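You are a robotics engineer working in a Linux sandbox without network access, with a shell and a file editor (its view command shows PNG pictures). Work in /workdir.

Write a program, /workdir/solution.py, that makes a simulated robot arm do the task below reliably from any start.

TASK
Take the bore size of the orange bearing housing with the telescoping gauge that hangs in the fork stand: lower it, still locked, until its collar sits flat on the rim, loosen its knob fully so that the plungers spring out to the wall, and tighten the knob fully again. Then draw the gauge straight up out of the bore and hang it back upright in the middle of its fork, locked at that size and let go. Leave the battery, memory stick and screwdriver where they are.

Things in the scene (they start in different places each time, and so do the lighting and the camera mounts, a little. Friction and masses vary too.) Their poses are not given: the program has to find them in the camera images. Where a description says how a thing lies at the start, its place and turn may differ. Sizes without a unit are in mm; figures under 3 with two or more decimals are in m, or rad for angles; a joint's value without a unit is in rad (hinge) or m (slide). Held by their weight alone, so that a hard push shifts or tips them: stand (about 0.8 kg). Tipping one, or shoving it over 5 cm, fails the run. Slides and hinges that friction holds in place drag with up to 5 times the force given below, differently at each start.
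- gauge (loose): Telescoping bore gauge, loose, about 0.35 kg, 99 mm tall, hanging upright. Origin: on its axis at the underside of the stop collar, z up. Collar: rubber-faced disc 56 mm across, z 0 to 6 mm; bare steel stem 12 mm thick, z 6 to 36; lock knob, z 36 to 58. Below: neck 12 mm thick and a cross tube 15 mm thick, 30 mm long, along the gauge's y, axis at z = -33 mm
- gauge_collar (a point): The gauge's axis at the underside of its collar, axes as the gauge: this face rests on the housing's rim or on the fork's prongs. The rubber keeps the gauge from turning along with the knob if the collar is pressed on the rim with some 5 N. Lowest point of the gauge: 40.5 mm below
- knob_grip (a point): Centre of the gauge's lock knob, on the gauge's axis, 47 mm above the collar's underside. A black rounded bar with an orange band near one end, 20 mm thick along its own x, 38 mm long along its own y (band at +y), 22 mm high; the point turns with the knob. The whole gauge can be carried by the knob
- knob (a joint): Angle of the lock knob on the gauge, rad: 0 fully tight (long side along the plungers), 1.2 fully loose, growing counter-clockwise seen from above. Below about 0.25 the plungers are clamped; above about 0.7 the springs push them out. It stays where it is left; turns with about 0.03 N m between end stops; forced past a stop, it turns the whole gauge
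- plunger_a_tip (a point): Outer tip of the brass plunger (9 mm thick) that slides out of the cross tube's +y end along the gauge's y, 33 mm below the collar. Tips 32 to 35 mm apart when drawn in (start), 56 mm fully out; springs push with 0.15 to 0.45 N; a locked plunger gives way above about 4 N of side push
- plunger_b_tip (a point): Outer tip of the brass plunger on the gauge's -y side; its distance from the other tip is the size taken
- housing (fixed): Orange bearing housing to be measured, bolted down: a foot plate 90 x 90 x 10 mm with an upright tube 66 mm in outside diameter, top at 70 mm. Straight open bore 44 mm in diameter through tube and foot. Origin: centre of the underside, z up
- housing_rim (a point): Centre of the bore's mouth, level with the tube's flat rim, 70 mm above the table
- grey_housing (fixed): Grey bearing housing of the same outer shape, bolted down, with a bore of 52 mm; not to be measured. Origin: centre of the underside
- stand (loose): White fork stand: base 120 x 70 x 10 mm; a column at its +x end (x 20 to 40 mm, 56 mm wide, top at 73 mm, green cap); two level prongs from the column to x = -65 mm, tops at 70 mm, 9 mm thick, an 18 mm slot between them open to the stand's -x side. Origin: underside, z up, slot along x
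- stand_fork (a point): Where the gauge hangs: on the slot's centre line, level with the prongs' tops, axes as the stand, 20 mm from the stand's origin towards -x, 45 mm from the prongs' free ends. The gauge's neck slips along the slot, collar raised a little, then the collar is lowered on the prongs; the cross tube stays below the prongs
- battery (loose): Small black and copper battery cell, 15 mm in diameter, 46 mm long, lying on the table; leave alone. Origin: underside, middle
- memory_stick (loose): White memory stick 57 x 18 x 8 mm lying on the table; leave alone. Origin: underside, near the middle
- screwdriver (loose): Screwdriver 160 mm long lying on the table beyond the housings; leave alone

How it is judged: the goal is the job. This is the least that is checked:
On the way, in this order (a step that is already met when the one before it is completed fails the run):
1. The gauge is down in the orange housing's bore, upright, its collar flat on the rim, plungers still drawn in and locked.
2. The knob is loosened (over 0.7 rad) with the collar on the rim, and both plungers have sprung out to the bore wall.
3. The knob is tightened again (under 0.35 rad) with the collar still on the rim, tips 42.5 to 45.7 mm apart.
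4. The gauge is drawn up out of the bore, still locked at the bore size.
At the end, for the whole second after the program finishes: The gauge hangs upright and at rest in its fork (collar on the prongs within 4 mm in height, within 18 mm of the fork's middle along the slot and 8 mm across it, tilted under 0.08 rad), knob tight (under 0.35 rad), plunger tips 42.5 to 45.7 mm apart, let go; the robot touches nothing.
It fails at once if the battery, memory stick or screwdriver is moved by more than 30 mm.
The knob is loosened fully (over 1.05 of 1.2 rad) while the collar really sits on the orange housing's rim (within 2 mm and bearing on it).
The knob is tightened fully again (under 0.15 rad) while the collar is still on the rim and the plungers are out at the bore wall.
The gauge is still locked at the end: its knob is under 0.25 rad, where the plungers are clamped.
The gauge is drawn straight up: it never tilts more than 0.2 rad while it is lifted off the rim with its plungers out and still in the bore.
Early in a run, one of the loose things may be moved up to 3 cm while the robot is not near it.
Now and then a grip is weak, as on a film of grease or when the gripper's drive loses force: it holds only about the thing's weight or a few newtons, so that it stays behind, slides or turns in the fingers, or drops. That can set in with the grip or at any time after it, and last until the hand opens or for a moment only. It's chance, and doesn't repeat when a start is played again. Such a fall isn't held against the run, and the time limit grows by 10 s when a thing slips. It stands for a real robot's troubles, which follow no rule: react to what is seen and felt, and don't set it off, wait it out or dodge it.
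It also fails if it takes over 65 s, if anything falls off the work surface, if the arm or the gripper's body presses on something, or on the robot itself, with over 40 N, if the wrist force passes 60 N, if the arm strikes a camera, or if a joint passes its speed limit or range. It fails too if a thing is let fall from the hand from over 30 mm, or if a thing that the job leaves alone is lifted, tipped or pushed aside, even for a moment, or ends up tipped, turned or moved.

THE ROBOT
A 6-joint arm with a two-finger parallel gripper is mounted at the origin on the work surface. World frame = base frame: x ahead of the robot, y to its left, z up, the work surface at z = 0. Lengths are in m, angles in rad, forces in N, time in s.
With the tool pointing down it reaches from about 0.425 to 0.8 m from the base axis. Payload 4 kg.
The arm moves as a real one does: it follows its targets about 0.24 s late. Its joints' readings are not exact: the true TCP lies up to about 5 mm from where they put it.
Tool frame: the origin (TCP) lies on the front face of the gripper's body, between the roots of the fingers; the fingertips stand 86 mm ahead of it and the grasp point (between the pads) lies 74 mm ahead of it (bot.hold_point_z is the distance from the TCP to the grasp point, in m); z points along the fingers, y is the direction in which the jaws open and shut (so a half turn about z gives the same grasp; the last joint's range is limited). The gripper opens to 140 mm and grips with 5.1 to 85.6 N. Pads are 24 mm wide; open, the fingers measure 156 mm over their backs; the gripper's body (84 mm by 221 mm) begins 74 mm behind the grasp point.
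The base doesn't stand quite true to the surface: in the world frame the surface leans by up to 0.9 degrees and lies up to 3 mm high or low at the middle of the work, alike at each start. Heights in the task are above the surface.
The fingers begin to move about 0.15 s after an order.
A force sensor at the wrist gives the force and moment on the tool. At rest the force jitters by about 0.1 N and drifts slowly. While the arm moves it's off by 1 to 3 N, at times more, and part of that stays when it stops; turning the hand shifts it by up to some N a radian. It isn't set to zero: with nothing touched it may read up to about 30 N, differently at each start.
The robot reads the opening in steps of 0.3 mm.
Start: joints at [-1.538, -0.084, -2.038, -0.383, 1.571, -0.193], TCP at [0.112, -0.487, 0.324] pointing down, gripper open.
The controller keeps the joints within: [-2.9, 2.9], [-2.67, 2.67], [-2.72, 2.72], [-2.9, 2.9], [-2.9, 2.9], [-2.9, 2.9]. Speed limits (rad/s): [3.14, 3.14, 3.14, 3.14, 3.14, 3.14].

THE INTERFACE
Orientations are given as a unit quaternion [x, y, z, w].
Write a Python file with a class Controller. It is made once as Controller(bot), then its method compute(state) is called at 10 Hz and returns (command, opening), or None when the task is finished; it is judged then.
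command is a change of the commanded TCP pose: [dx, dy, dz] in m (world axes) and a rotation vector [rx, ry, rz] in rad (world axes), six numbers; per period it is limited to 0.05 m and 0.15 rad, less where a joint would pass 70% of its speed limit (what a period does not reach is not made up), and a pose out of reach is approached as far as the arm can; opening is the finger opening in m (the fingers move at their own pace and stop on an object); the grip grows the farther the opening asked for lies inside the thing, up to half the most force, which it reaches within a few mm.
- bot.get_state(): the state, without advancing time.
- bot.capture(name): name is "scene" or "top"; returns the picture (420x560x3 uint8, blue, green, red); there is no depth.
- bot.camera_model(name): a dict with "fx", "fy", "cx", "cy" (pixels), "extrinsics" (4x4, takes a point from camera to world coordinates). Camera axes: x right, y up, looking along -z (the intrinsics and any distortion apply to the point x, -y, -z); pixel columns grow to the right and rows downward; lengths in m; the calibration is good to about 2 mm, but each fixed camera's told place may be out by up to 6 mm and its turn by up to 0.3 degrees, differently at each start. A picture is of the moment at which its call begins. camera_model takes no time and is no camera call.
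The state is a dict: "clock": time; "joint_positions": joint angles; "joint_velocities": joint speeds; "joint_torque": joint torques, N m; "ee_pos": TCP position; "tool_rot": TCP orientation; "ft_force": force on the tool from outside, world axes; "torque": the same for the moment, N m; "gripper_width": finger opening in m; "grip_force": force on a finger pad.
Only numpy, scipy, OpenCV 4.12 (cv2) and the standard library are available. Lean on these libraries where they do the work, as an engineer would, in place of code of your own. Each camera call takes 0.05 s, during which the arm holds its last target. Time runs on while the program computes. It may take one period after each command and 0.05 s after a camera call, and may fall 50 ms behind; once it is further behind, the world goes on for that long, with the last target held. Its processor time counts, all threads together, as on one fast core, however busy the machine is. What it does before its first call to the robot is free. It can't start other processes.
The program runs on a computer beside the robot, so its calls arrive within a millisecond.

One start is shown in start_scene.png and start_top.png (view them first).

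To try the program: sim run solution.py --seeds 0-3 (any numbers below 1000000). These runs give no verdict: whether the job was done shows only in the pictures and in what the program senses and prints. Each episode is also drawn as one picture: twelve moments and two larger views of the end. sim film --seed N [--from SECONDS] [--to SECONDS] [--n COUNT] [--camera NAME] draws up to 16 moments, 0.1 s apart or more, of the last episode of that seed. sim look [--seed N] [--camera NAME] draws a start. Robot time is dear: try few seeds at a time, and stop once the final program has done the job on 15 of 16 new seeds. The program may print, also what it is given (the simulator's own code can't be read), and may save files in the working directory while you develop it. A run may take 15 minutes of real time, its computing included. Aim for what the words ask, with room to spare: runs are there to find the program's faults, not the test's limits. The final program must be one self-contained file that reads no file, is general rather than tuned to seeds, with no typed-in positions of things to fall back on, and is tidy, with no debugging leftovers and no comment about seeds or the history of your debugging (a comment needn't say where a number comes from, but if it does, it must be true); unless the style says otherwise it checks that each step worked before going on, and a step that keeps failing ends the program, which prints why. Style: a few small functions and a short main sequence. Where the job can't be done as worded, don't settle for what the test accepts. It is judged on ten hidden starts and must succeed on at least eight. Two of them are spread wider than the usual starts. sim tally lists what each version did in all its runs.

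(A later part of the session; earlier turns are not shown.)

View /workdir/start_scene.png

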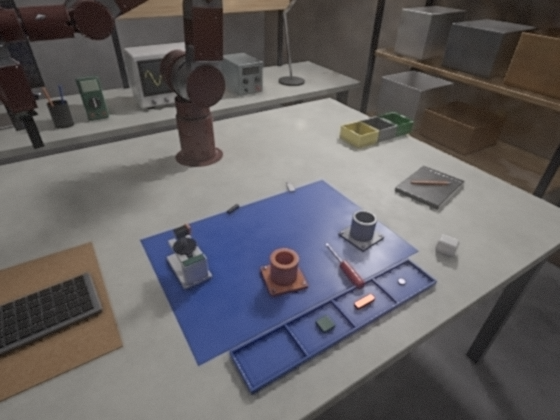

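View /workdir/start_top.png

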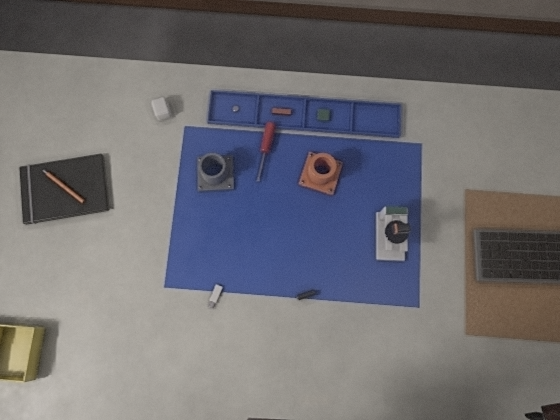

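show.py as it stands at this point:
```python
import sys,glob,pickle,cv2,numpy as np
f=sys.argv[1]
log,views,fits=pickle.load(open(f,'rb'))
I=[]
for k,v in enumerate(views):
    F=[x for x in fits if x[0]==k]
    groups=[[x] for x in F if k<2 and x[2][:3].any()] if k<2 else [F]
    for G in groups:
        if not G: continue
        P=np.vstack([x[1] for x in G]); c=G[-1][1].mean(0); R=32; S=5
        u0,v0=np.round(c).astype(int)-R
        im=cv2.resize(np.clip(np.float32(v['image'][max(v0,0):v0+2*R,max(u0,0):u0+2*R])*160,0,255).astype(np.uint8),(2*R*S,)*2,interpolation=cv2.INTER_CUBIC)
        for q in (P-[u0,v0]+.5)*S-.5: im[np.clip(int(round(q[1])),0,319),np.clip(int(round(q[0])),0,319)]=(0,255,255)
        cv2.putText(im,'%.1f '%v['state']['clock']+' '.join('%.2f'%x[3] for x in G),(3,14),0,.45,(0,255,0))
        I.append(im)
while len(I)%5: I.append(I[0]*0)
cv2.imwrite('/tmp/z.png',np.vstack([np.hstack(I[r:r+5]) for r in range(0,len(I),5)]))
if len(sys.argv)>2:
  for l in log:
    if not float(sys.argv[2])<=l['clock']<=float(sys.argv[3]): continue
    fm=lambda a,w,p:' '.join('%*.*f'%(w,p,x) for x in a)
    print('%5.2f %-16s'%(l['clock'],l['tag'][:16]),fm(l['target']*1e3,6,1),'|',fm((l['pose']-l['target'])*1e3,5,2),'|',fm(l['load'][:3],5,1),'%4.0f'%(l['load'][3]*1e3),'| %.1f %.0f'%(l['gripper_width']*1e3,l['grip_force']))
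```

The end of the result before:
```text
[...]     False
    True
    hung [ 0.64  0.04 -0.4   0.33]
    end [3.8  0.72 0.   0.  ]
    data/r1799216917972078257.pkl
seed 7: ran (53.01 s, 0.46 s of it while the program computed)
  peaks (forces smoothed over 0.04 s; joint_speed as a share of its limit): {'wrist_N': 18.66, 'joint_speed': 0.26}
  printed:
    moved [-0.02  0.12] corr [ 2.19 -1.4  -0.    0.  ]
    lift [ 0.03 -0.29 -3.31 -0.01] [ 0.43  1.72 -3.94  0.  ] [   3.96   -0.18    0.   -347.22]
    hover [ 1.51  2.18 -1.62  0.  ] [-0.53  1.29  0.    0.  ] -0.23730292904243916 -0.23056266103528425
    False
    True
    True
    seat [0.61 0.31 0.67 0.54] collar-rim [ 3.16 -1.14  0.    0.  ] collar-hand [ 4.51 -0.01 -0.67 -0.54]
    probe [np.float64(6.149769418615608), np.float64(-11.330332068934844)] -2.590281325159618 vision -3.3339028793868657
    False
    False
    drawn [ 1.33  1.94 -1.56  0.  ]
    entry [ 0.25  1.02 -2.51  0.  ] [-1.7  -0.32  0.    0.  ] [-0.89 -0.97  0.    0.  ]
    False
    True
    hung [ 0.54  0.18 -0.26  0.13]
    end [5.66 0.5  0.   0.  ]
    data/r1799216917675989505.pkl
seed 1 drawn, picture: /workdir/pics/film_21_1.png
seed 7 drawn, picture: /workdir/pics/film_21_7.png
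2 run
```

```bash
cd /workdir; python3 show.py data/r1799216917972078257.pkl 4.5 40 | cut -c1-120 | awk 'NR%1==0' > /tmp/l.txt; head -c 29000 /tmp/l.txt
```

View /tmp/z.png

```bash
tail -c +29000 /tmp/l.txt
```

```text
 4.58 graspgrasp/move   606.5 -302.4   83.0  317.8 |  0.42  0.15  9.60  0.97 |   1.1  -4.6  -1.6   11 | 46.1 0
 4.67 graspgrasp/move   606.5 -302.4   78.0  317.8 |  0.30  0.24 10.56  0.68 |   0.9  -5.0  -2.1   15 | 46.1 0
 4.78 graspgrasp/move   606.5 -302.4   73.8  317.8 |  0.19  0.31 10.13  0.54 |   0.9  -4.6  -1.8   11 | 46.1 0
 4.88 graspgrasp/move   606.5 -302.4   71.0  317.8 |  0.10  0.37  8.26  0.48 |   1.1  -4.6  -1.8   13 | 46.1 0
 4.97 graspgrasp/move   606.5 -302.4   70.0  317.8 |  0.04  0.41  5.19  0.46 |   0.7  -4.9  -2.0   14 | 46.1 0
 5.08 graspgrasp/settl  606.5 -302.4   70.0  317.8 |  0.02  0.43  2.36  0.46 |   0.6  -4.5  -2.3   14 | 46.1 0
 5.17 graspgrasp/settl  606.5 -302.4   70.0  317.8 |  0.13  0.37  1.01  0.47 |   0.7  -4.5  -2.0    8 | 46.1 0
 5.28 graspgrasp/settl  606.5 -302.4   70.0  317.8 |  0.29  0.28  0.59  0.49 |   0.9  -4.4  -1.9   17 | 46.1 0
 5.38 graspgrasp/settl  606.5 -302.4   70.0  317.8 |  0.33  0.26  0.36  0.51 |   0.7  -4.5  -2.0    8 | 46.1 0
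 5.47 graspgrasp/tare/  606.5 -302.4   70.0  317.8 |  0.29  0.28  0.18  0.50 |   0.7  -4.5  -1.9   10 | 46.1 0
 5.58 graspgrasp/tare/  606.5 -302.4   70.0  317.8 |  0.27  0.30  0.07  0.50 |   0.8  -4.5  -1.8    9 | 46.1 0
 5.67 graspgrasp        606.5 -302.4   70.0  317.8 |  0.25  0.32 -0.00  0.51 |   0.0   0.1   0.0    4 | 46.1 0
 5.78 graspgrasp        606.5 -302.4   70.0  317.8 |  0.23  0.33 -0.05  0.50 |  -0.1   0.1   0.0   -3 | 41.5 0
 5.88 graspgrasp        606.5 -302.4   70.0  317.8 |  0.22  0.33 -0.07  0.50 |  -0.1  -0.1   0.0   -2 | 34.9 0
 5.97 graspgrasp        606.5 -302.4   70.0  317.8 |  0.22  0.34 -0.09  0.50 |  -0.1  -0.0   0.0   -1 | 31.2 0
 6.08 graspgrasp        606.5 -302.4   70.0  317.8 |  0.18  0.31 -0.10  0.54 |  -0.5   0.4   0.8   12 | 28.2 1
 6.17 graspgrasp        606.5 -302.4   70.0  317.8 | -0.34 -0.33 -0.11  0.09 |  -3.1  -0.6   1.1   15 | 25.2 1
 6.28 graspgrasp        606.5 -302.4   70.0  317.8 | -0.25 -0.42  0.03 -0.00 |  -2.4  -0.6   1.0   11 | 22.2 1
 6.38 graspgrasp        606.5 -302.4   70.0  317.8 | -0.03  0.47 -0.38  0.33 |  -0.1   0.2  -2.9   15 | 19.9 42
 6.47 graspgrasp/wait   606.5 -302.4   70.0  317.8 |  0.08  0.58 -0.41  0.47 |  -0.5  -0.6  -1.0   -1 | 19.9 42
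 6.58 graspgrasp/wait   606.5 -302.4   70.0  317.8 |  0.09  0.58 -0.42  0.49 |  -0.9  -0.4  -0.1   -1 | 19.9 42
 6.67 graspgrasp/wait   606.5 -302.4   70.0  317.8 |  0.09  0.58 -0.42  0.43 |  -0.8  -0.3  -0.1    6 | 19.9 42
 6.78 liftmove          606.5 -302.4   70.4  317.8 |  0.09  0.58 -0.81  0.39 |  -0.8  -0.1   0.0    9 | 19.9 42
 6.88 liftmove          606.5 -302.4   71.5  317.8 |  0.09  0.58 -1.92  0.39 |  -0.8  -0.0  -0.0   10 | 19.9 42
 6.97 liftmove          606.5 -302.4   73.1  317.8 |  0.08  0.59 -3.52  0.42 |  -0.2  -0.6  -0.3    3 | 19.9 42
 7.08 liftmove          606.5 -302.4   74.9  317.8 | -0.48  1.09 -5.28  0.43 |   0.5  -0.8  -2.6    1 | 19.9 42
 7.17 liftmove          606.5 -302.4   76.5  317.8 | -1.17  1.75 -6.41  0.59 |  -0.4   0.1  -4.8    3 | 19.9 42
 7.28 liftmove          606.5 -302.4   77.6  317.8 | -0.59  1.16 -4.91  0.55 |   0.1  -0.6  -4.4   -4 | 19.9 42
 7.38 liftmove          606.5 -302.4   78.0  317.8 |  0.11  0.63 -2.63  0.57 |  -0.1  -0.3  -3.7   -5 | 19.9 42
 7.47 liftsettle/wait   606.5 -302.4   78.0  317.8 |  0.10  0.57 -1.45  0.56 |  -0.2  -0.2  -3.9   -6 | 19.9 42
 7.58 liftsettle/wait   606.5 -302.4   78.0  317.8 |  0.09  0.55 -0.84  0.57 |  -0.2  -0.2  -4.1   -4 | 19.9 42
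 7.67 liftsettle/wait   606.5 -302.4   78.0  317.8 |  0.13  0.49 -0.51  0.56 |  -0.0  -0.2  -4.1   -8 | 19.9 42
 7.78 liftsettle        606.5 -302.4   78.0  317.8 |  0.14  0.47 -0.38  0.56 |   0.0  -0.1  -4.1   -2 | 19.9 42
 7.98 outmove           605.9 -302.6   78.0  317.9 |  0.83  0.65 -0.20  0.51 |   0.0  -0.2  -4.1   -6 | 19.9 42
 8.08 outmove           604.0 -303.3   78.0  318.0 |  2.75  1.30 -0.03  0.37 |  -0.0  -0.1  -4.1    1 | 19.9 42
 8.18 outmove           600.9 -304.4   78.0  318.3 |  5.44  2.42  0.38  0.64 |   0.5   0.0  -3.9   -1 | 19.9 42
 8.28 outmove           596.9 -305.8   78.0  318.6 |  7.51  3.36  0.00  0.63 |  -0.1   0.2  -4.0   -9 | 19.9 42
 8.38 outmove           592.0 -307.6   78.0  318.9 |  9.45  3.87 -0.08  0.19 |   0.1  -0.2  -3.7    3 | 19.9 42
 8.48 outmove           586.6 -309.5   78.0  319.3 | 11.16  4.27  0.03 -0.16 |   0.4   0.2  -4.4    6 | 19.9 42
 8.58 outmove           580.9 -311.5   78.0  319.8 | 12.31  4.55  0.05 -0.44 |   0.2   0.2  -4.3   -2 | 19.9 42
 8.68 outmove           575.2 -313.5   78.0  320.2 | 12.90  4.69  0.06 -0.60 |   0.2  -0.1  -4.5   -2 | 19.9 42
 8.78 outmove           569.8 -315.4   78.0  320.6 | 12.89  4.63  0.09 -0.67 |   0.4   0.0  -4.4    0 | 19.9 42
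 8.88 outmove           564.9 -317.2   78.0  321.0 | 12.25  4.37  0.10 -0.66 |  -0.1  -0.4  -4.2    9 | 19.9 42
 8.98 outmove           560.8 -318.6   78.0  321.3 | 11.02  3.93  0.10 -0.58 |  -0.1  -0.2  -4.3    1 | 19.9 42
 9.08 outmove           557.8 -319.7   78.0  321.5 |  9.24  3.31  0.09 -0.45 |   0.1  -0.5  -4.2    6 | 19.9 42
 9.18 outmove           555.9 -320.4   78.0  321.7 |  7.02  2.55  0.07 -0.27 |   0.1  -0.1  -3.9    4 | 19.9 42
 9.28 outmove           555.2 -320.6   78.0  321.7 |  4.45  1.67  0.05 -0.05 |  -0.0   0.1  -4.1   -3 | 19.9 42
 9.38 outwait           555.2 -320.6   78.0  321.7 |  2.31  0.95  0.02  0.16 |  -0.5  -0.2  -4.2   -8 | 19.9 42
 9.48 outwait           555.2 -320.6   78.0  321.7 |  1.19  0.61 -0.01  0.38 |  -0.0  -0.1  -4.2   -1 | 19.9 42
 9.58 outmove           555.2 -320.6   79.7  321.7 |  0.69  0.50 -1.77  0.58 |   0.1   0.0  -4.0   -4 | 19.9 42
 9.68 outmove           555.2 -320.6   84.7  321.7 |  0.51  0.40 -6.31  0.64 |   0.3  -0.2  -4.4    3 | 19.9 42
 9.78 outmove           555.2 -320.6   92.3  321.7 |  0.01  0.61 -12.24  0.58 |  -0.0  -0.4  -4.0   -0 | 19.9 42
 9.88 outmove           555.2 -320.6  101.6  321.7 | -0.50  1.01 -17.86  0.62 |  -0.1  -0.1  -5.0   -9 | 19.9 42
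 9.98 outmove           555.2 -320.6  111.4  321.7 |  0.06  0.49 -20.30  0.56 |   0.2   0.1  -4.8   -3 | 19.9 42
10.08 outmove           555.2 -320.6  120.8  321.7 |  0.37  0.23 -20.85  0.55 |   0.8  -0.2  -4.3    4 | 19.9 42
10.18 outmove           555.2 -320.6  128.3  321.7 |  0.45  0.17 -19.32  0.56 |   0.2   0.2  -3.5    7 | 19.9 42
10.28 outmove           555.2 -320.6  133.3  321.7 |  0.57  0.07 -15.41  0.56 |   0.6  -0.6  -3.7   -2 | 19.9 42
10.38 outmove           555.2 -320.6  135.0  321.7 |  0.61  0.04 -9.72  0.55 |   0.3  -0.3  -3.7    2 | 19.9 42
10.48 overmove          555.9 -317.3  135.0  309.9 | -0.11 -3.19 -4.66 12.35 |   0.6  -0.2  -3.5   -1 | 19.9 42
10.58 overmove          557.7 -307.7  135.0  275.3 | -2.40 -12.43 -2.24 41.81 |   0.0  -0.4  -4.0   -0 | 19.9 42
10.68 overmove          560.5 -292.1  135.0  220.2 | -4.41 -24.64 -0.83 80.55 |  -0.4  -1.8  -3.7    3 | 19.9 42
10.78 overmove          563.6 -271.4  135.0  148.5 | -6.08 -36.18 -0.55 121.54 |  -0.0   0.1  -4.4   15 | 19.9 42
10.88 overmove          566.6 -246.9  135.0   64.9 | -6.81 -46.89 -0.59 156.65 |  -0.6  -1.3  -4.6   24 | 19.9 42
10.98 overmove          568.9 -220.0  135.0  -24.8 | -5.94 -55.11 -0.20 182.63 |   0.2  -1.4  -3.3   12 | 19.9 42
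11.08 overmove          570.2 -192.8  135.0 -114.4 | -4.21 -59.74 -0.04 196.72 |  -1.3  -1.2  -2.9    8 | 19.9 42
11.18 overmove          570.4 -167.1  135.0 -198.0 | -1.86 -60.19  0.14 197.74 |  -0.4  -0.2  -3.7   20 | 19.9 42
11.28 overmove          569.8 -145.0  135.0 -269.8 |  0.45 -56.30  0.32 185.39 |   0.1   0.7  -3.9   31 | 19.9 42
11.38 overmove          568.8 -128.0  135.0 -324.8 |  2.09 -48.28  0.46 160.48 |  -0.2   0.1  -3.6   32 | 19.9 42
11.48 overmove          567.9 -117.3  135.0 -359.5 |  2.72 -36.76  0.57 124.65 |  -0.3   0.7  -4.7   30 | 19.9 42
11.58 overmove          567.5 -113.6  135.0 -371.3 |  2.29 -22.66  0.64 80.34 |  -0.9   0.9  -4.1   32 | 19.9 42
11.68 oversettle/wait   567.5 -113.6  135.0 -371.3 |  1.46 -10.64  0.68 42.12 |  -1.0   0.1  -4.4   42 | 19.9 42
11.78 oversettle/wait   567.5 -113.6  135.0 -371.3 |  0.90 -4.32  0.70 20.34 |  -0.2   0.5  -4.4   39 | 19.9 42
11.88 oversettle/wait   567.5 -113.6  135.0 -371.3 |  0.64 -1.88  0.56  9.03 |  -0.6  -0.1  -3.8   36 | 19.9 42
11.98 oversettle        567.5 -113.6  135.0 -371.3 |  0.34 -0.89  0.17  3.65 |  -0.2  -0.6  -4.2   40 | 19.9 42
12.08 oversettle        567.5 -113.6  135.0 -371.3 |  0.22 -0.43 -0.01  1.36 |  -0.2  -0.5  -4.3   41 | 19.9 42
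12.18 oversettle        567.5 -113.6  135.0 -371.3 |  0.21 -0.16 -0.05  0.53 |  -0.3  -0.5  -4.1   46 | 19.9 42
12.33 overtare/wait     567.5 -113.6  135.0 -371.3 |  0.20  0.12 -0.10  0.31 |  -0.3  -0.6  -4.0   41 | 19.9 42
12.43 overtare/wait     567.5 -113.6  135.0 -371.3 |  0.20  0.23 -0.10  0.35 |  -0.3  -0.6  -4.0   43 | 19.9 42
12.53 mouthmove         567.6 -113.7  134.3 -371.3 |  0.20  0.38  0.57  0.41 |  -0.1   0.1   0.0   -3 | 19.9 42
12.63 mouthmove         567.6 -114.0  132.4 -371.3 |  0.23  0.62  2.56  0.44 |  -0.1   0.2   0.2    2 | 19.9 42
12.73 mouthmove         567.7 -114.4  129.4 -371.3 |  0.55  0.84  5.55  0.48 |  -0.2   0.0   0.7    5 | 19.9 42
12.83 mouthmove         567.8 -114.8  125.7 -371.3 |  0.55  1.24  7.43  0.43 |   0.1   0.2   0.4    1 | 19.9 42
12.93 mouthmove         567.9 -115.3  121.8 -371.3 |  0.22  1.87  8.07  0.99 |   0.3   0.6   0.2   -2 | 19.9 42
13.03 mouthmove         567.9 -115.8  118.1 -371.3 |  0.15  1.86  8.26  1.02 |  -0.2   0.2   0.4    5 | 19.9 42
13.13 mouthmove         568.0 -116.2  115.1 -371.3 |  0.09  1.63  7.57  0.83 |   0.1   0.6   0.4   -8 | 19.9 42
13.23 mouthmove         568.1 -116.4  113.2 -371.3 |  0.01  1.31  5.97  0.62 |   0.3   0.3  -0.0   -4 | 19.9 42
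13.33 mouthmove         568.1 -116.5  112.5 -371.3 |  0.02  0.95  3.71  0.49 |   0.2   0.5  -0.2   -1 | 19.9 42
13.43 mouthfeel         568.1 -116.5  111.8 -371.3 |  0.05  0.63  2.38  0.43 |  -0.2   0.3  -0.1    9 | 19.9 42
13.53 mouthfeel         568.1 -116.5  111.1 -371.3 |  0.22  0.44  1.97  0.44 |  -0.0   0.4   0.1   -2 | 19.9 42
13.63 mouthfeel         568.1 -116.5  110.5 -371.3 |  0.31  0.35  1.82  0.48 |   0.0   0.2  -0.1    1 | 19.9 42
13.73 mouthfeel         568.1 -116.5  109.8 -371.3 |  0.29  0.34  1.67  0.50 |  -0.0   0.4  -0.1    3 | 19.9 42
13.83 mouthfeel         568.1 -116.5  109.1 -371.3 |  0.27  0.34  1.59  0.50 |   0.2   0.3  -0.3   -3 | 19.9 42
13.93 mouthfeel         568.1 -116.5  108.4 -371.3 |  0.26  0.33  1.55  0.50 |  -0.1   0.5  -0.2    1 | 19.9 42
14.03 mouthfeel         568.1 -116.5  107.8 -371.3 |  0.24  0.33  1.51  0.50 |  -0.0   0.4  -0.2    6 | 19.9 42
14.13 mouthfeel         568.1 -116.5  107.1 -371.3 |  0.23  0.33  1.49  0.50 |  -0.1   0.5  -0.1   -6 | 19.9 42
14.23 mouthfeel         568.1 -116.5  106.4 -371.3 |  0.22  0.33  1.48  0.49 |  -0.0   0.4   0.1   -6 | 19.9 42
14.33 mouthfeel         568.1 -116.5  105.7 -371.3 |  0.22  0.33  1.47  0.49 |  -0.2   0.3  -0.0    0 | 19.9 42
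14.43 mouthfeel         568.1 -116.5  105.1 -371.3 |  0.22  0.33  1.46  0.49 |  -0.2   0.5  -0.2   -6 | 19.9 42
14.53 mouthfeel         568.1 -116.5  104.4 -371.3 |  0.22  0.33  1.46  0.49 |  -0.2   0.4  -0.2   -2 | 19.9 42
14.63 mouthfeel         568.1 -116.5  103.7 -371.3 |  0.22  0.33  1.46  0.49 |  -0.0   0.4  -0.2    2 | 19.9 42
14.73 mouthfeel         568.1 -116.5  103.0 -371.3 |  0.22  0.33  1.46  0.49 |  -0.2   0.5  -0.0   -2 | 19.9 42
14.83 mouthfeel         568.1 -116.5  102.4 -371.3 |  0.22  0.33  1.46  0.49 |  -0.0   0.4  -0.0   -1 | 19.9 42
14.93 mouthfeel         568.1 -116.5  101.7 -371.3 |  0.21  0.33  1.46  0.49 |  -0.2   0.5  -0.0   -0 | 19.9 42
15.03 mouthfeel         568.1 -116.5  101.0 -371.3 |  0.22  0.33  1.46  0.49 |  -0.1   0.2  -0.0   -6 | 19.9 42
15.13 downset_down/fee  568.1 -116.5   99.6 -371.3 |  0.22  0.33  2.23  0.49 |  -0.2   0.1   0.1   -1 | 19.9 42
15.23 downset_down/fee  568.1 -116.5   98.1 -371.3 |  0.29  0.30  2.87  0.50 |  -0.3   0.3  -0.0   -3 | 19.9 42
15.33 downset_down/fee  568.1 -116.5   96.7 -371.3 |  0.24  0.30  3.08  0.49 |  -0.1   0.2  -0.3    0 | 19.9 42
15.43 downset_down/fee  568.1 -116.5   95.2 -371.3 |  0.19  0.32  3.12  0.49 |  -0.1   0.1   0.2    5 | 19.9 42
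15.53 downset_down/fee  568.1 -116.5   93.8 -371.3 |  0.20  0.32  3.17  0.49 |  -0.1   0.4  -0.1   -1 | 19.9 42
15.63 downset_down/fee  568.1 -116.5   92.3 -371.3 |  0.21  0.31  3.20  0.49 |  -0.2   0.1  -0.3    3 | 19.9 42
15.73 downset_down/fee  568.1 -116.5   90.9 -371.3 |  0.21  0.32  3.22  0.50 |  -0.2   0.5  -0.4   -8 | 19.9 42
15.83 downset_down/fee  568.1 -116.5   89.4 -371.3 |  0.22  0.31  3.23  0.49 |  -0.2   0.3  -0.2    2 | 19.9 42
15.93 downset_down/fee  568.1 -116.5   88.0 -371.3 |  0.22  0.31  3.24  0.49 |  -0.3   0.4   0.0  -12 | 19.9 42
16.03 downset_down/fee  568.1 -116.5   86.5 -371.3 |  0.22  0.31  3.25  0.49 |  -0.5   0.1  -0.0  -10 | 19.9 42
16.13 downset_down/fee  568.1 -116.5   85.1 -371.3 |  0.22  0.31  3.25  0.49 |  -0.4   0.1  -0.1    8 | 19.9 42
16.23 downset_down/fee  568.1 -116.5   83.6 -371.3 |  0.23  0.31  3.25  0.49 |  -0.3   0.4  -0.0   10 | 19.9 42
16.33 downset_down/fee  568.1 -116.5   82.2 -371.3 |  0.23  0.30  3.25  0.49 |  -0.1   0.3   0.1   -7 | 19.9 42
16.43 downset_down/fee  568.1 -116.5   80.7 -371.3 |  0.23  0.31  3.25  0.49 |  -0.1   0.2   0.0    5 | 19.9 42
16.53 downset_down/fee  568.1 -116.5   79.2 -371.3 |  0.23  0.30  3.25  0.49 |  -0.3   0.4  -0.1   -4 | 19.9 42
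16.63 downset_down/fee  568.1 -116.5   77.8 -371.3 |  0.23  0.31  3.25  0.49 |  -0.1   0.4  -0.0   -2 | 19.9 42
16.73 downset_down/fee  568.1 -116.5   76.3 -371.3 |  0.23  0.31  3.25  0.49 |  -0.2   0.5   0.1    2 | 19.9 42
16.83 downset_down/fee  568.1 -116.5   74.9 -371.3 |  0.23  0.30  3.25  0.49 |  -0.1   0.4  -0.3   -7 | 19.9 42
16.93 downset_down/fee  568.1 -116.5   73.4 -371.3 |  0.23  0.31  3.25  0.49 |  -0.0   0.3   0.1   -3 | 19.9 42
17.03 downset_down/fee  568.1 -116.5   72.0 -371.3 |  0.23  0.31  3.25  0.49 |  -0.0   0.2   0.0    1 | 19.9 42
17.13 downset_down/fee  568.1 -116.5   71.7 -371.3 |  0.22  0.31  2.10  0.49 |  -0.2   0.5  -0.0   -2 | 19.9 42
17.23 downset_down/fee  568.1 -116.5   71.4 -371.3 |  0.10  0.35  1.14  0.48 |  -0.1   0.4  -0.2   -6 | 19.9 42
17.33 downset_down/fee  568.1 -116.5   71.1 -371.3 |  0.17  0.33  0.84  0.49 |  -0.2   0.3  -0.3   -2 | 19.9 42
17.43 downset_down/fee  568.1 -116.5   70.8 -371.3 |  0.26  0.29  0.78  0.49 |  -0.1   0.3  -0.1    3 | 19.9 42
17.53 downset_down/fee  568.1 -116.5   70.5 -371.3 |  0.24  0.30  0.70  0.49 |   0.0   0.4  -0.1   -5 | 19.9 42
17.63 downset_down/fee  568.1 -116.5   70.2 -371.3 |  0.23  0.31  0.65  0.50 |  -0.1   0.4  -0.1    4 | 19.9 42
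17.73 downset_down/fee  568.1 -116.5   69.9 -371.3 |  0.22  0.30  0.63  0.49 |  -0.0   0.5  -0.1   -6 | 19.9 42
17.83 downset_down/fee  568.1 -116.5   69.6 -371.3 |  0.22  0.31  0.60  0.50 |  -0.1   0.6  -0.0    2 | 19.9 42
17.93 downset_down/fee  568.1 -116.5   69.3 -371.3 |  0.27  0.32  0.65  0.49 |  -0.2   0.8   0.6  -10 | 19.9 42
18.03 downset_down/fee  568.1 -116.5   69.0 -371.3 |  0.41  0.32  0.86  0.55 |  -1.4   1.1   2.4  -16 | 19.9 42
18.13 downset_down/fee  568.5 -116.2   69.9 -371.3 |  0.13 -0.04 -0.04  0.65 |  -3.3   1.7   5.2    4 | 19.9 42
18.23 bearbear/comply   568.5 -116.2   69.9 -371.3 |  0.21 -0.07 -0.05  0.66 |  -3.8   1.7   6.0    1 | 19.9 42
18.33 bearbear/comply   568.4 -116.2   69.9 -371.3 |  0.25 -0.09 -0.05  0.66 |  -3.7   1.7   6.0    9 | 19.9 42
18.43 bearbear/comply   568.4 -116.2   69.9 -371.3 |  0.26 -0.10 -0.07  0.52 |  -3.1   1.5   5.9   19 | 19.9 42
18.53 bearbear/comply   568.4 -116.1   69.9 -371.3 |  0.28 -0.11 -0.07  0.31 |  -2.9   1.5   6.0   34 | 19.9 42
18.63 bearbear/comply   568.3 -116.1   69.9 -371.3 |  0.30 -0.12 -0.09  0.18 |  -2.5   1.3   5.8   41 | 19.9 42
18.78 probemove         568.4 -116.2   70.7 -371.2 |  0.21 -0.09 -0.81  0.11 |  -2.2   0.6   5.6   32 | 19.9 42
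18.88 probemove         568.5 -116.2   72.1 -371.1 |  0.03 -0.02 -2.27  0.02 |  -1.5   0.2   5.6   35 | 19.9 42
18.98 probemove         568.6 -116.2   72.9 -371.1 | -0.33  0.10 -2.89 -0.17 |   0.7  -0.6   1.5    3 | 19.9 42
19.08 probesettle/wait  568.6 -116.2   72.9 -371.1 | -1.04  0.85 -2.86  0.24 |  -0.2   0.1  -0.4   -2 | 19.9 42
19.18 probesettle/wait  568.6 -116.2   72.9 -371.1 | -0.72  0.85 -1.87  0.38 |  -0.5   0.1  -0.1   10 | 19.9 42
19.28 probesettle/wait  568.6 -116.2   72.9 -371.1 | -0.12  0.58 -0.82  0.38 |   0.0   0.1  -0.1   11 | 19.9 42
19.38 probesettle       568.6 -116.2   72.9 -371.1 | -0.14  0.58 -0.66  0.36 |  -0.1   0.2  -0.2    6 | 19.9 42
19.48 probetare/wait    568.6 -116.2   72.9 -371.1 | -0.03  0.53 -0.47  0.37 |  -0.2  -0.0  -0.3    1 | 19.9 42
19.58 probetare/wait    568.6 -116.2   72.9 -371.1 |  0.04  0.49 -0.35  0.37 |  -0.2   0.1  -0.2   -3 | 19.9 42
19.68 probemove         569.6 -116.6   72.9 -371.1 | -0.85  0.83 -0.28  0.36 |  -0.3   0.0  -0.0   -3 | 19.9 42
19.78 probemove         571.4 -117.3   72.9 -371.1 | -2.45  1.42 -0.04  0.38 |  -0.5  -0.2  -0.1   11 | 19.9 42
19.88 probemove         572.4 -117.7   72.9 -371.1 | -2.45  1.22  0.41  0.39 |  -1.9   0.0   0.4   33 | 19.9 42
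19.98 probefeel         572.5 -117.8   72.9 -371.1 | -1.87  0.63 -0.01  0.21 |  -3.2  -0.3   0.7   24 | 19.9 42
20.08 probefeel         570.7 -117.1   72.8 -371.1 |  0.58 -0.36 -0.39  0.30 |  -4.1  -0.3   0.7   31 | 19.9 42
20.18 probemove         569.8 -116.8   72.8 -371.1 |  1.47 -0.75 -0.48  0.30 |  -3.9  -0.5   0.4   23 | 19.9 42
20.28 probemove         567.8 -116.0   72.8 -371.1 |  3.12 -1.51 -0.56  0.12 |  -2.6  -1.2   0.1    8 | 19.9 42
20.38 probemove         565.7 -115.1   72.9 -371.1 |  4.35 -1.47 -0.32  0.29 |  -1.2  -0.9  -0.1   -4 | 19.9 42
20.48 probemove         564.9 -114.8   72.9 -371.1 |  3.98 -0.77  0.09  0.44 |  -0.4  -0.4  -0.3   -5 | 19.9 42
20.58 probefeel         564.7 -114.7   72.9 -371.1 |  2.93  0.05  0.43  0.69 |   0.2   0.0   0.3    2 | 19.9 42
20.68 probefeel         564.5 -114.6   72.9 -371.1 |  1.88  0.37  0.27  0.62 |   0.1  -0.1   0.4   -1 | 19.9 42
20.78 probefeel         564.3 -114.6   72.9 -371.1 |  1.29  0.45  0.10  0.67 |   0.1  -0.0   0.4   -5 | 19.9 42
20.88 probefeel         564.1 -114.5   72.9 -371.1 |  1.02  0.35  0.04  0.63 |   0.0  -0.2   0.2    6 | 19.9 42
20.98 probefeel         564.0 -114.4   72.9 -371.1 |  0.86  0.33 -0.03  0.64 |   0.2   0.1   0.2   -1 | 19.9 42
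21.08 probefeel         563.8 -114.4   72.9 -371.1 |  0.78  0.31 -0.06  0.64 |   0.1   0.0   0.2   11 | 19.9 42
21.18 probefeel         563.6 -114.3   72.9 -371.1 |  0.72  0.27 -0.08  0.63 |   0.2  -0.0   0.0    5 | 19.9 42
21.28 probefeel         563.4 -114.2   72.9 -371.1 |  0.70  0.27 -0.09  0.65 |   0.3   0.1   0.1   -0 | 19.9 42
21.38 probefeel         563.2 -114.1   72.9 -371.1 |  0.68  0.24 -0.09  0.63 |   0.3  -0.0   0.2    9 | 19.9 42
21.48 probefeel         563.0 -114.1   72.9 -371.1 |  0.67  0.25 -0.10  0.64 |   0.2   0.2   0.1    2 | 19.9 42
21.58 probefeel         562.8 -114.0   72.9 -371.1 |  0.66  0.23 -0.10  0.63 |   0.3   0.1   0.2   10 | 19.9 42
21.68 probefeel         562.7 -113.9   72.9 -371.1 |  0.66  0.24 -0.10  0.64 |   0.3   0.2   0.4   -2 | 19.9 42
21.78 probefeel         562.5 -113.9   72.9 -371.1 |  0.65  0.23 -0.10  0.64 |   0.3   0.2   0.2    7 | 19.9 42
21.88 probefeel         562.3 -113.8   72.9 -371.1 |  0.65  0.23 -0.10  0.64 |   0.2   0.2   0.3    5 | 19.9 42
21.98 probefeel         562.1 -113.7   72.9 -371.1 |  0.65  0.24 -0.10  0.64 |   0.1   0.2   0.2   -2 | 19.9 42
22.08 probefeel         561.9 -113.6   72.9 -371.1 |  0.65  0.23 -0.10  0.64 |   0.3   0.2   0.2   -1 | 19.9 42
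22.18 probefeel         561.7 -113.6   72.9 -371.1 |  0.64  0.21 -0.10  0.64 |   0.2   0.3   0.2    5 | 19.9 42
22.28 probefeel         561.5 -113.5   72.9 -371.1 |  0.64  0.21 -0.10  0.64 |   0.3   0.1   0.3    7 | 19.9 42
22.38 probefeel         561.4 -113.4   72.9 -371.1 |  0.64  0.21 -0.10  0.64 |   0.2   0.1   0.3    5 | 19.9 42
22.48 probefeel         561.2 -113.3   72.9 -371.1 |  0.64  0.21 -0.10  0.64 |   0.3   0.2   0.2    4 | 19.9 42
22.58 probefeel         561.0 -113.3   72.9 -371.1 |  0.64  0.20 -0.10  0.63 |   0.3   0.2   0.3   -3 | 19.9 42
22.68 probefeel         560.8 -113.2   72.9 -371.1 |  0.64  0.21 -0.10  0.64 |   0.3   0.2   0.4    4 | 19.9 42
22.78 probefeel         560.6 -113.1   72.9 -371.1 |  0.64  0.20 -0.10  0.63 |   0.2   0.3   0.3    6 | 19.9 42
22.88 probefeel         560.4 -113.1   72.9 -371.1 |  0.64  0.20 -0.10  0.64 |   0.3   0.4   0.3   -3 | 19.9 42
22.98 probefeel         560.2 -113.0   72.9 -371.1 |  0.64  0.20 -0.10  0.64 |   0.3   0.3   0.4    3 | 19.9 42
23.08 probefeel         560.0 -112.9   72.9 -371.1 |  0.64  0.20 -0.10  0.64 |   0.2   0.5   0.3   -3 | 19.9 42
23.18 probefeel         559.9 -112.8   72.9 -371.1 |  0.64  0.20 -0.10  0.64 |   0.2   0.3   0.3   -9 | 19.9 42
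23.28 probefeel         559.7 -112.8   72.9 -371.1 |  0.64  0.20 -0.10  0.63 |   0.1   0.5   0.4   -4 | 19.9 42
23.38 probefeel         559.5 -112.7   72.9 -371.1 |  0.64  0.20 -0.10  0.64 |   0.3   0.4   0.4    2 | 19.9 42
23.48 probefeel         559.3 -112.6   72.9 -371.1 |  0.64  0.20 -0.10  0.64 |   0.3   0.3   0.4    3 | 19.9 42
23.58 probefeel         559.1 -112.5   72.9 -371.1 |  0.64  0.20 -0.10  0.64 |   0.1   0.5   0.3    5 | 19.9 42
23.68 probefeel         558.9 -112.5   72.9 -371.1 |  0.64  0.20 -0.10  0.64 |   0.2   0.5   0.3   -2 | 19.9 42
23.78 probefeel         558.7 -112.4   72.9 -371.1 |  0.64  0.19 -0.10  0.64 |   0.4   0.4   0.3   -1 | 19.9 42
23.88 probefeel         558.6 -112.3   72.9 -371.1 |  0.64  0.19 -0.10  0.64 |   0.3   0.4   0.3   -6 | 19.9 42
23.98 probefeel         558.4 -112.3   72.9 -371.1 |  0.64  0.19 -0.10  0.64 |   0.4   0.5   0.3   10 | 19.9 42
24.08 probefeel         558.2 -112.2   72.9 -371.1 |  0.64  0.19 -0.10  0.64 |   0.3   0.3   0.2   -2 | 19.9 42
24.18 probefeel         558.0 -112.1   72.9 -371.1 |  0.64  0.19 -0.11  0.64 |   0.2   0.3   0.3    3 | 19.9 42
24.28 probefeel         557.8 -112.0   72.9 -371.1 |  0.64  0.19 -0.10  0.64 |   0.3   0.3   0.3    4 | 19.9 42
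24.38 probefeel         557.6 -112.0   72.9 -371.1 |  0.64  0.19 -0.10  0.64 |   0.2   0.4   0.1   -5 | 19.9 42
24.48 probefeel         557.4 -111.9   72.9 -371.1 |  0.64  0.19 -0.10  0.55 |   0.4   0.4   0.2    4 | 19.9 42
24.58 probefeel         557.3 -111.8   72.9 -371.1 |  0.64  0.19 -0.10  0.55 |   0.3   0.4   0.1    4 | 19.9 42
24.68 probefeel         557.1 -111.7   72.9 -371.1 |  0.63  0.14 -0.11  0.47 |   0.3   0.4   0.2   -3 | 19.9 42
24.78 probefeel         556.9 -111.7   72.9 -371.1 |  0.63  0.13 -0.10  0.44 |   0.3   0.5   0.1    8 | 19.9 42
24.88 probefeel         556.7 -111.6   72.9 -371.1 |  0.62  0.12 -0.10  0.44 |   0.3   0.3   0.2    3 | 19.9 42
24.98 probefeel         556.5 -111.5   72.9 -371.1 |  0.63  0.13 -0.10  0.45 |   0.3   0.3   0.1    7 | 19.9 42
25.08 probefeel         556.3 -111.5   72.9 -371.1 |  0.62  0.12 -0.10  0.44 |   0.5   0.4   0.3   -0 | 19.9 42
25.18 probefeel         556.1 -111.4   72.9 -371.1 |  0.62  0.12 -0.10  0.44 |   0.4   0.4   0.2   -3 | 19.9 42
25.28 probefeel         555.9 -111.3   72.9 -371.1 |  0.62  0.12 -0.10  0.44 |   0.5   0.4   0.3    3 | 19.9 42
25.38 probefeel         555.8 -111.2   72.9 -371.1 |  0.62  0.12 -0.10  0.44 |   0.3   0.4   0.2    5 | 19.9 42
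25.48 probefeel         555.6 -111.2   72.9 -371.1 |  0.62  0.12 -0.10  0.44 |   0.3   0.3   0.1   -9 | 19.9 42
25.58 probemove         556.8 -111.6   72.9 -371.1 | -0.75  0.65 -0.11  0.44 |   0.3   0.4   0.2   -1 | 19.9 42
25.68 probemove         559.6 -112.7   72.9 -371.1 | -3.62  1.75 -0.10  0.43 |   0.2   0.4   0.1   10 | 19.9 42
25.78 probemove         562.5 -113.9   72.9 -371.1 | -4.97  2.40  0.47  0.56 |   0.0   0.6   0.2   -7 | 19.9 42
25.88 probemove         563.7 -114.3   72.9 -371.1 | -3.90  1.86  0.53  0.41 |   0.3   0.4   0.1  -11 | 19.9 42
25.98 probesettle/wait  563.7 -114.3   72.9 -371.1 | -2.07  1.18  0.07  0.42 |   0.3   0.3   0.0    8 | 19.9 42
26.08 probesettle/wait  563.7 -114.3   72.9 -371.1 | -0.82  0.71 -0.07  0.42 |   0.6   0.2   0.2    1 | 19.9 42
26.18 probesettle/wait  563.7 -114.3   72.9 -371.1 | -0.29  0.48 -0.13  0.41 |   0.2   0.2   0.0    9 | 19.9 42
26.28 probesettle       563.7 -114.3   72.9 -371.1 | -0.03  0.44 -0.12  0.47 |   0.2   0.3   0.0    3 | 19.9 42
26.38 probetare/wait    563.7 -114.3   72.9 -371.1 |  0.08  0.35 -0.10  0.42 |   0.1   0.2   0.1   -2 | 19.9 42
26.48 probetare/wait    563.7 -114.3   72.9 -371.1 |  0.14  0.36 -0.10  0.46 |   0.2   0.3   0.1    2 | 19.9 42
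26.58 probeset_down/fe  563.7 -114.3   71.9 -371.1 |  0.17  0.33  0.89  0.44 |   0.1  -0.0  -0.0    3 | 19.9 42
26.68 probeset_down/fe  563.7 -114.3   71.6 -371.1 |  0.07  0.38  0.86  0.45 |   0.0  -0.0   0.2   12 | 19.9 42
26.78 probeset_down/fe  563.7 -114.3   71.3 -371.1 | -0.05  0.43  0.50  0.45 |  -0.1   0.0  -0.1    2 | 19.9 42
26.88 probeset_down/fe  563.7 -114.3   71.0 -371.1 |  0.36  0.25  0.80  0.42 |   0.0  -0.1   0.2    3 | 19.9 42
26.98 probeset_down/fe  563.7 -114.3   70.7 -371.1 |  0.46  0.24  0.84  0.46 |  -0.0   0.0   0.0    5 | 19.9 42
27.08 probeset_down/fe  563.7 -114.3   70.4 -371.1 |  0.52  0.19  0.89  0.43 |   0.1  -0.1   0.1   11 | 19.9 42
27.18 probeset_down/fe  563.7 -114.3   70.1 -371.1 |  0.34  0.28  0.70  0.45 |  -0.1  -0.1  -0.0    5 | 19.9 42
27.28 probeset_down/fe  563.7 -114.3   69.8 -371.1 |  0.27  0.30  0.64  0.45 |  -0.0  -0.2  -0.1    1 | 19.9 42
27.38 probeset_down/fe  563.7 -114.3   69.5 -371.1 |  0.26  0.30  0.63  0.44 |   0.1   0.0   0.0   -2 | 19.9 42
27.48 probeset_down/fe  563.7 -114.3   69.2 -371.1 |  0.37  0.31  0.77  0.48 |  -0.5   0.2   1.3    4 | 19.9 42
27.58 probeset_down/fe  563.7 -114.3   68.9 -371.1 |  0.52  0.30  0.98  0.52 |  -1.7   0.7   3.3   -6 | 19.9 42
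27.68 probeset_down/fe  564.2 -114.0   69.9 -371.1 |  0.12 -0.05 -0.03  0.62 |  -4.2   1.4   6.9   14 | 19.9 42
27.78 pressbear/comply  564.2 -114.0   69.8 -371.1 |  0.20 -0.07  0.03  0.63 |  -4.6   1.6   7.5   11 | 19.9 42
27.88 pressbear/comply  564.1 -114.0   69.7 -371.1 |  0.24 -0.09  0.10  0.43 |  -4.2   1.5   7.5   30 | 19.9 42
27.98 pressbear/comply  564.1 -114.0   69.7 -371.1 |  0.27 -0.10  0.16  0.23 |  -4.2   1.4   7.6   33 | 19.9 42
28.08 pressbear/comply  564.0 -114.0   69.6 -371.1 |  0.31 -0.11  0.22  0.15 |  -5.1   1.7   8.7   45 | 19.9 42
28.18 pressbear/comply  564.0 -114.0   69.6 -371.1 |  0.37 -0.13  0.27  0.15 |  -5.3   1.6   8.9   42 | 19.9 42
28.28 pressbear/comply  563.9 -113.9   69.5 -371.1 |  0.42 -0.15  0.32  0.15 |  -5.4   1.6   9.0   45 | 19.9 42
28.38 pressbear/comply  563.9 -113.9   69.5 -371.1 |  0.47 -0.17  0.37  0.15 |  -5.4   1.5   9.0   42 | 19.9 42
28.48 pressbear/comply  563.8 -113.9   69.4 -371.1 |  0.53 -0.18  0.42  0.15 |  -5.5   1.6   9.1   44 | 19.9 42
28.58 pressbear/comply  563.8 -113.9   69.4 -371.1 |  0.58 -0.20  0.47  0.15 |  -5.4   1.6   9.0   46 | 19.9 42
28.68 pressbear/comply  563.7 -113.9   69.3 -371.1 |  0.64 -0.21  0.52  0.15 |  -5.5   1.7   9.0   42 | 19.9 42
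28.78 pressbear/comply  563.7 -113.9   69.3 -371.1 |  0.69 -0.23  0.57  0.15 |  -5.4   1.6   9.0   49 | 19.9 42
28.88 pressbear/comply  563.6 -113.8   69.2 -371.1 |  0.75 -0.25  0.62  0.15 |  -5.4   1.5   9.1   46 | 19.9 42
28.98 pressbear/comply  563.6 -113.8   69.2 -371.1 |  0.81 -0.26  0.67  0.15 |  -5.1   1.5   9.1   46 | 19.9 42
29.08 pressbear/comply  563.5 -113.8   69.1 -371.1 |  0.86 -0.28  0.72  0.14 |  -5.0   1.5   9.1   43 | 19.9 42
29.18 pressbear/comply  563.5 -113.8   69.1 -371.1 |  0.91 -0.30  0.76  0.14 |  -4.8   1.5   9.2   43 | 19.9 42
29.28 pressbear/comply  563.4 -113.8   69.0 -371.1 |  0.97 -0.31  0.81  0.14 |  -4.6   1.4   9.1   41 | 19.9 42
29.38 pressbear/comply  563.4 -113.8   69.0 -371.1 |  1.01 -0.33  0.86  0.13 |  -4.5   1.3   9.1   48 | 19.9 42
29.48 pressbear/comply  563.3 -113.8   68.9 -371.1 |  1.06 -0.34  0.91  0.13 |  -4.4   1.3   9.1   36 | 19.9 42
29.58 pressbear/comply  563.3 -113.7   68.9 -371.1 |  1.11 -0.35  0.96  0.13 |  -4.2   1.2   9.2   42 | 19.9 42
29.68 pressbear/comply  563.2 -113.7   68.8 -371.1 |  1.16 -0.37  1.01  0.13 |  -4.0   1.2   9.1   39 | 19.9 42
29.78 pressbear/comply  563.2 -113.7   68.8 -371.1 |  1.20 -0.38  1.05  0.12 |  -3.9   1.2   9.2   43 | 19.9 42
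29.88 pressbear/comply  563.2 -113.7   68.7 -371.1 |  1.24 -0.39  1.10  0.12 |  -3.9   1.2   9.2   54 | 19.9 42
29.98 pressbear/comply  563.1 -113.7   68.7 -371.1 |  1.28 -0.41  1.15  0.12 |  -3.7   1.1   9.1   44 | 19.9 42
30.08 pressbear/comply  563.1 -113.7   68.6 -371.1 |  1.32 -0.42  1.20  0.12 |  -3.7   1.1   9.2   47 | 19.9 42
30.18 pressbear/comply  563.0 -113.7   68.6 -371.1 |  1.36 -0.43  1.25  0.12 |  -3.6   1.1   9.1   49 | 19.9 42
30.28 turn1comply       563.0 -113.7   68.5 -291.1 |  1.40 -0.44  1.30 -79.47 |  -3.4   1.0   9.2   11 | 19.9 42
30.38 turn1comply       563.0 -113.7   68.5 -211.1 |  1.47 -0.46  1.35 -135.30 |  -2.4   1.2   8.7  -51 | 19.9 42
30.48 turn1comply       562.9 -113.6   68.4 -131.1 |  1.57 -0.50  1.40 -164.07 |  -1.4   0.8   8.3  -61 | 19.9 42
30.58 turn1comply       562.9 -113.6   68.4  -51.1 |  1.67 -0.53  1.48 -177.50 |  -0.3   0.
```

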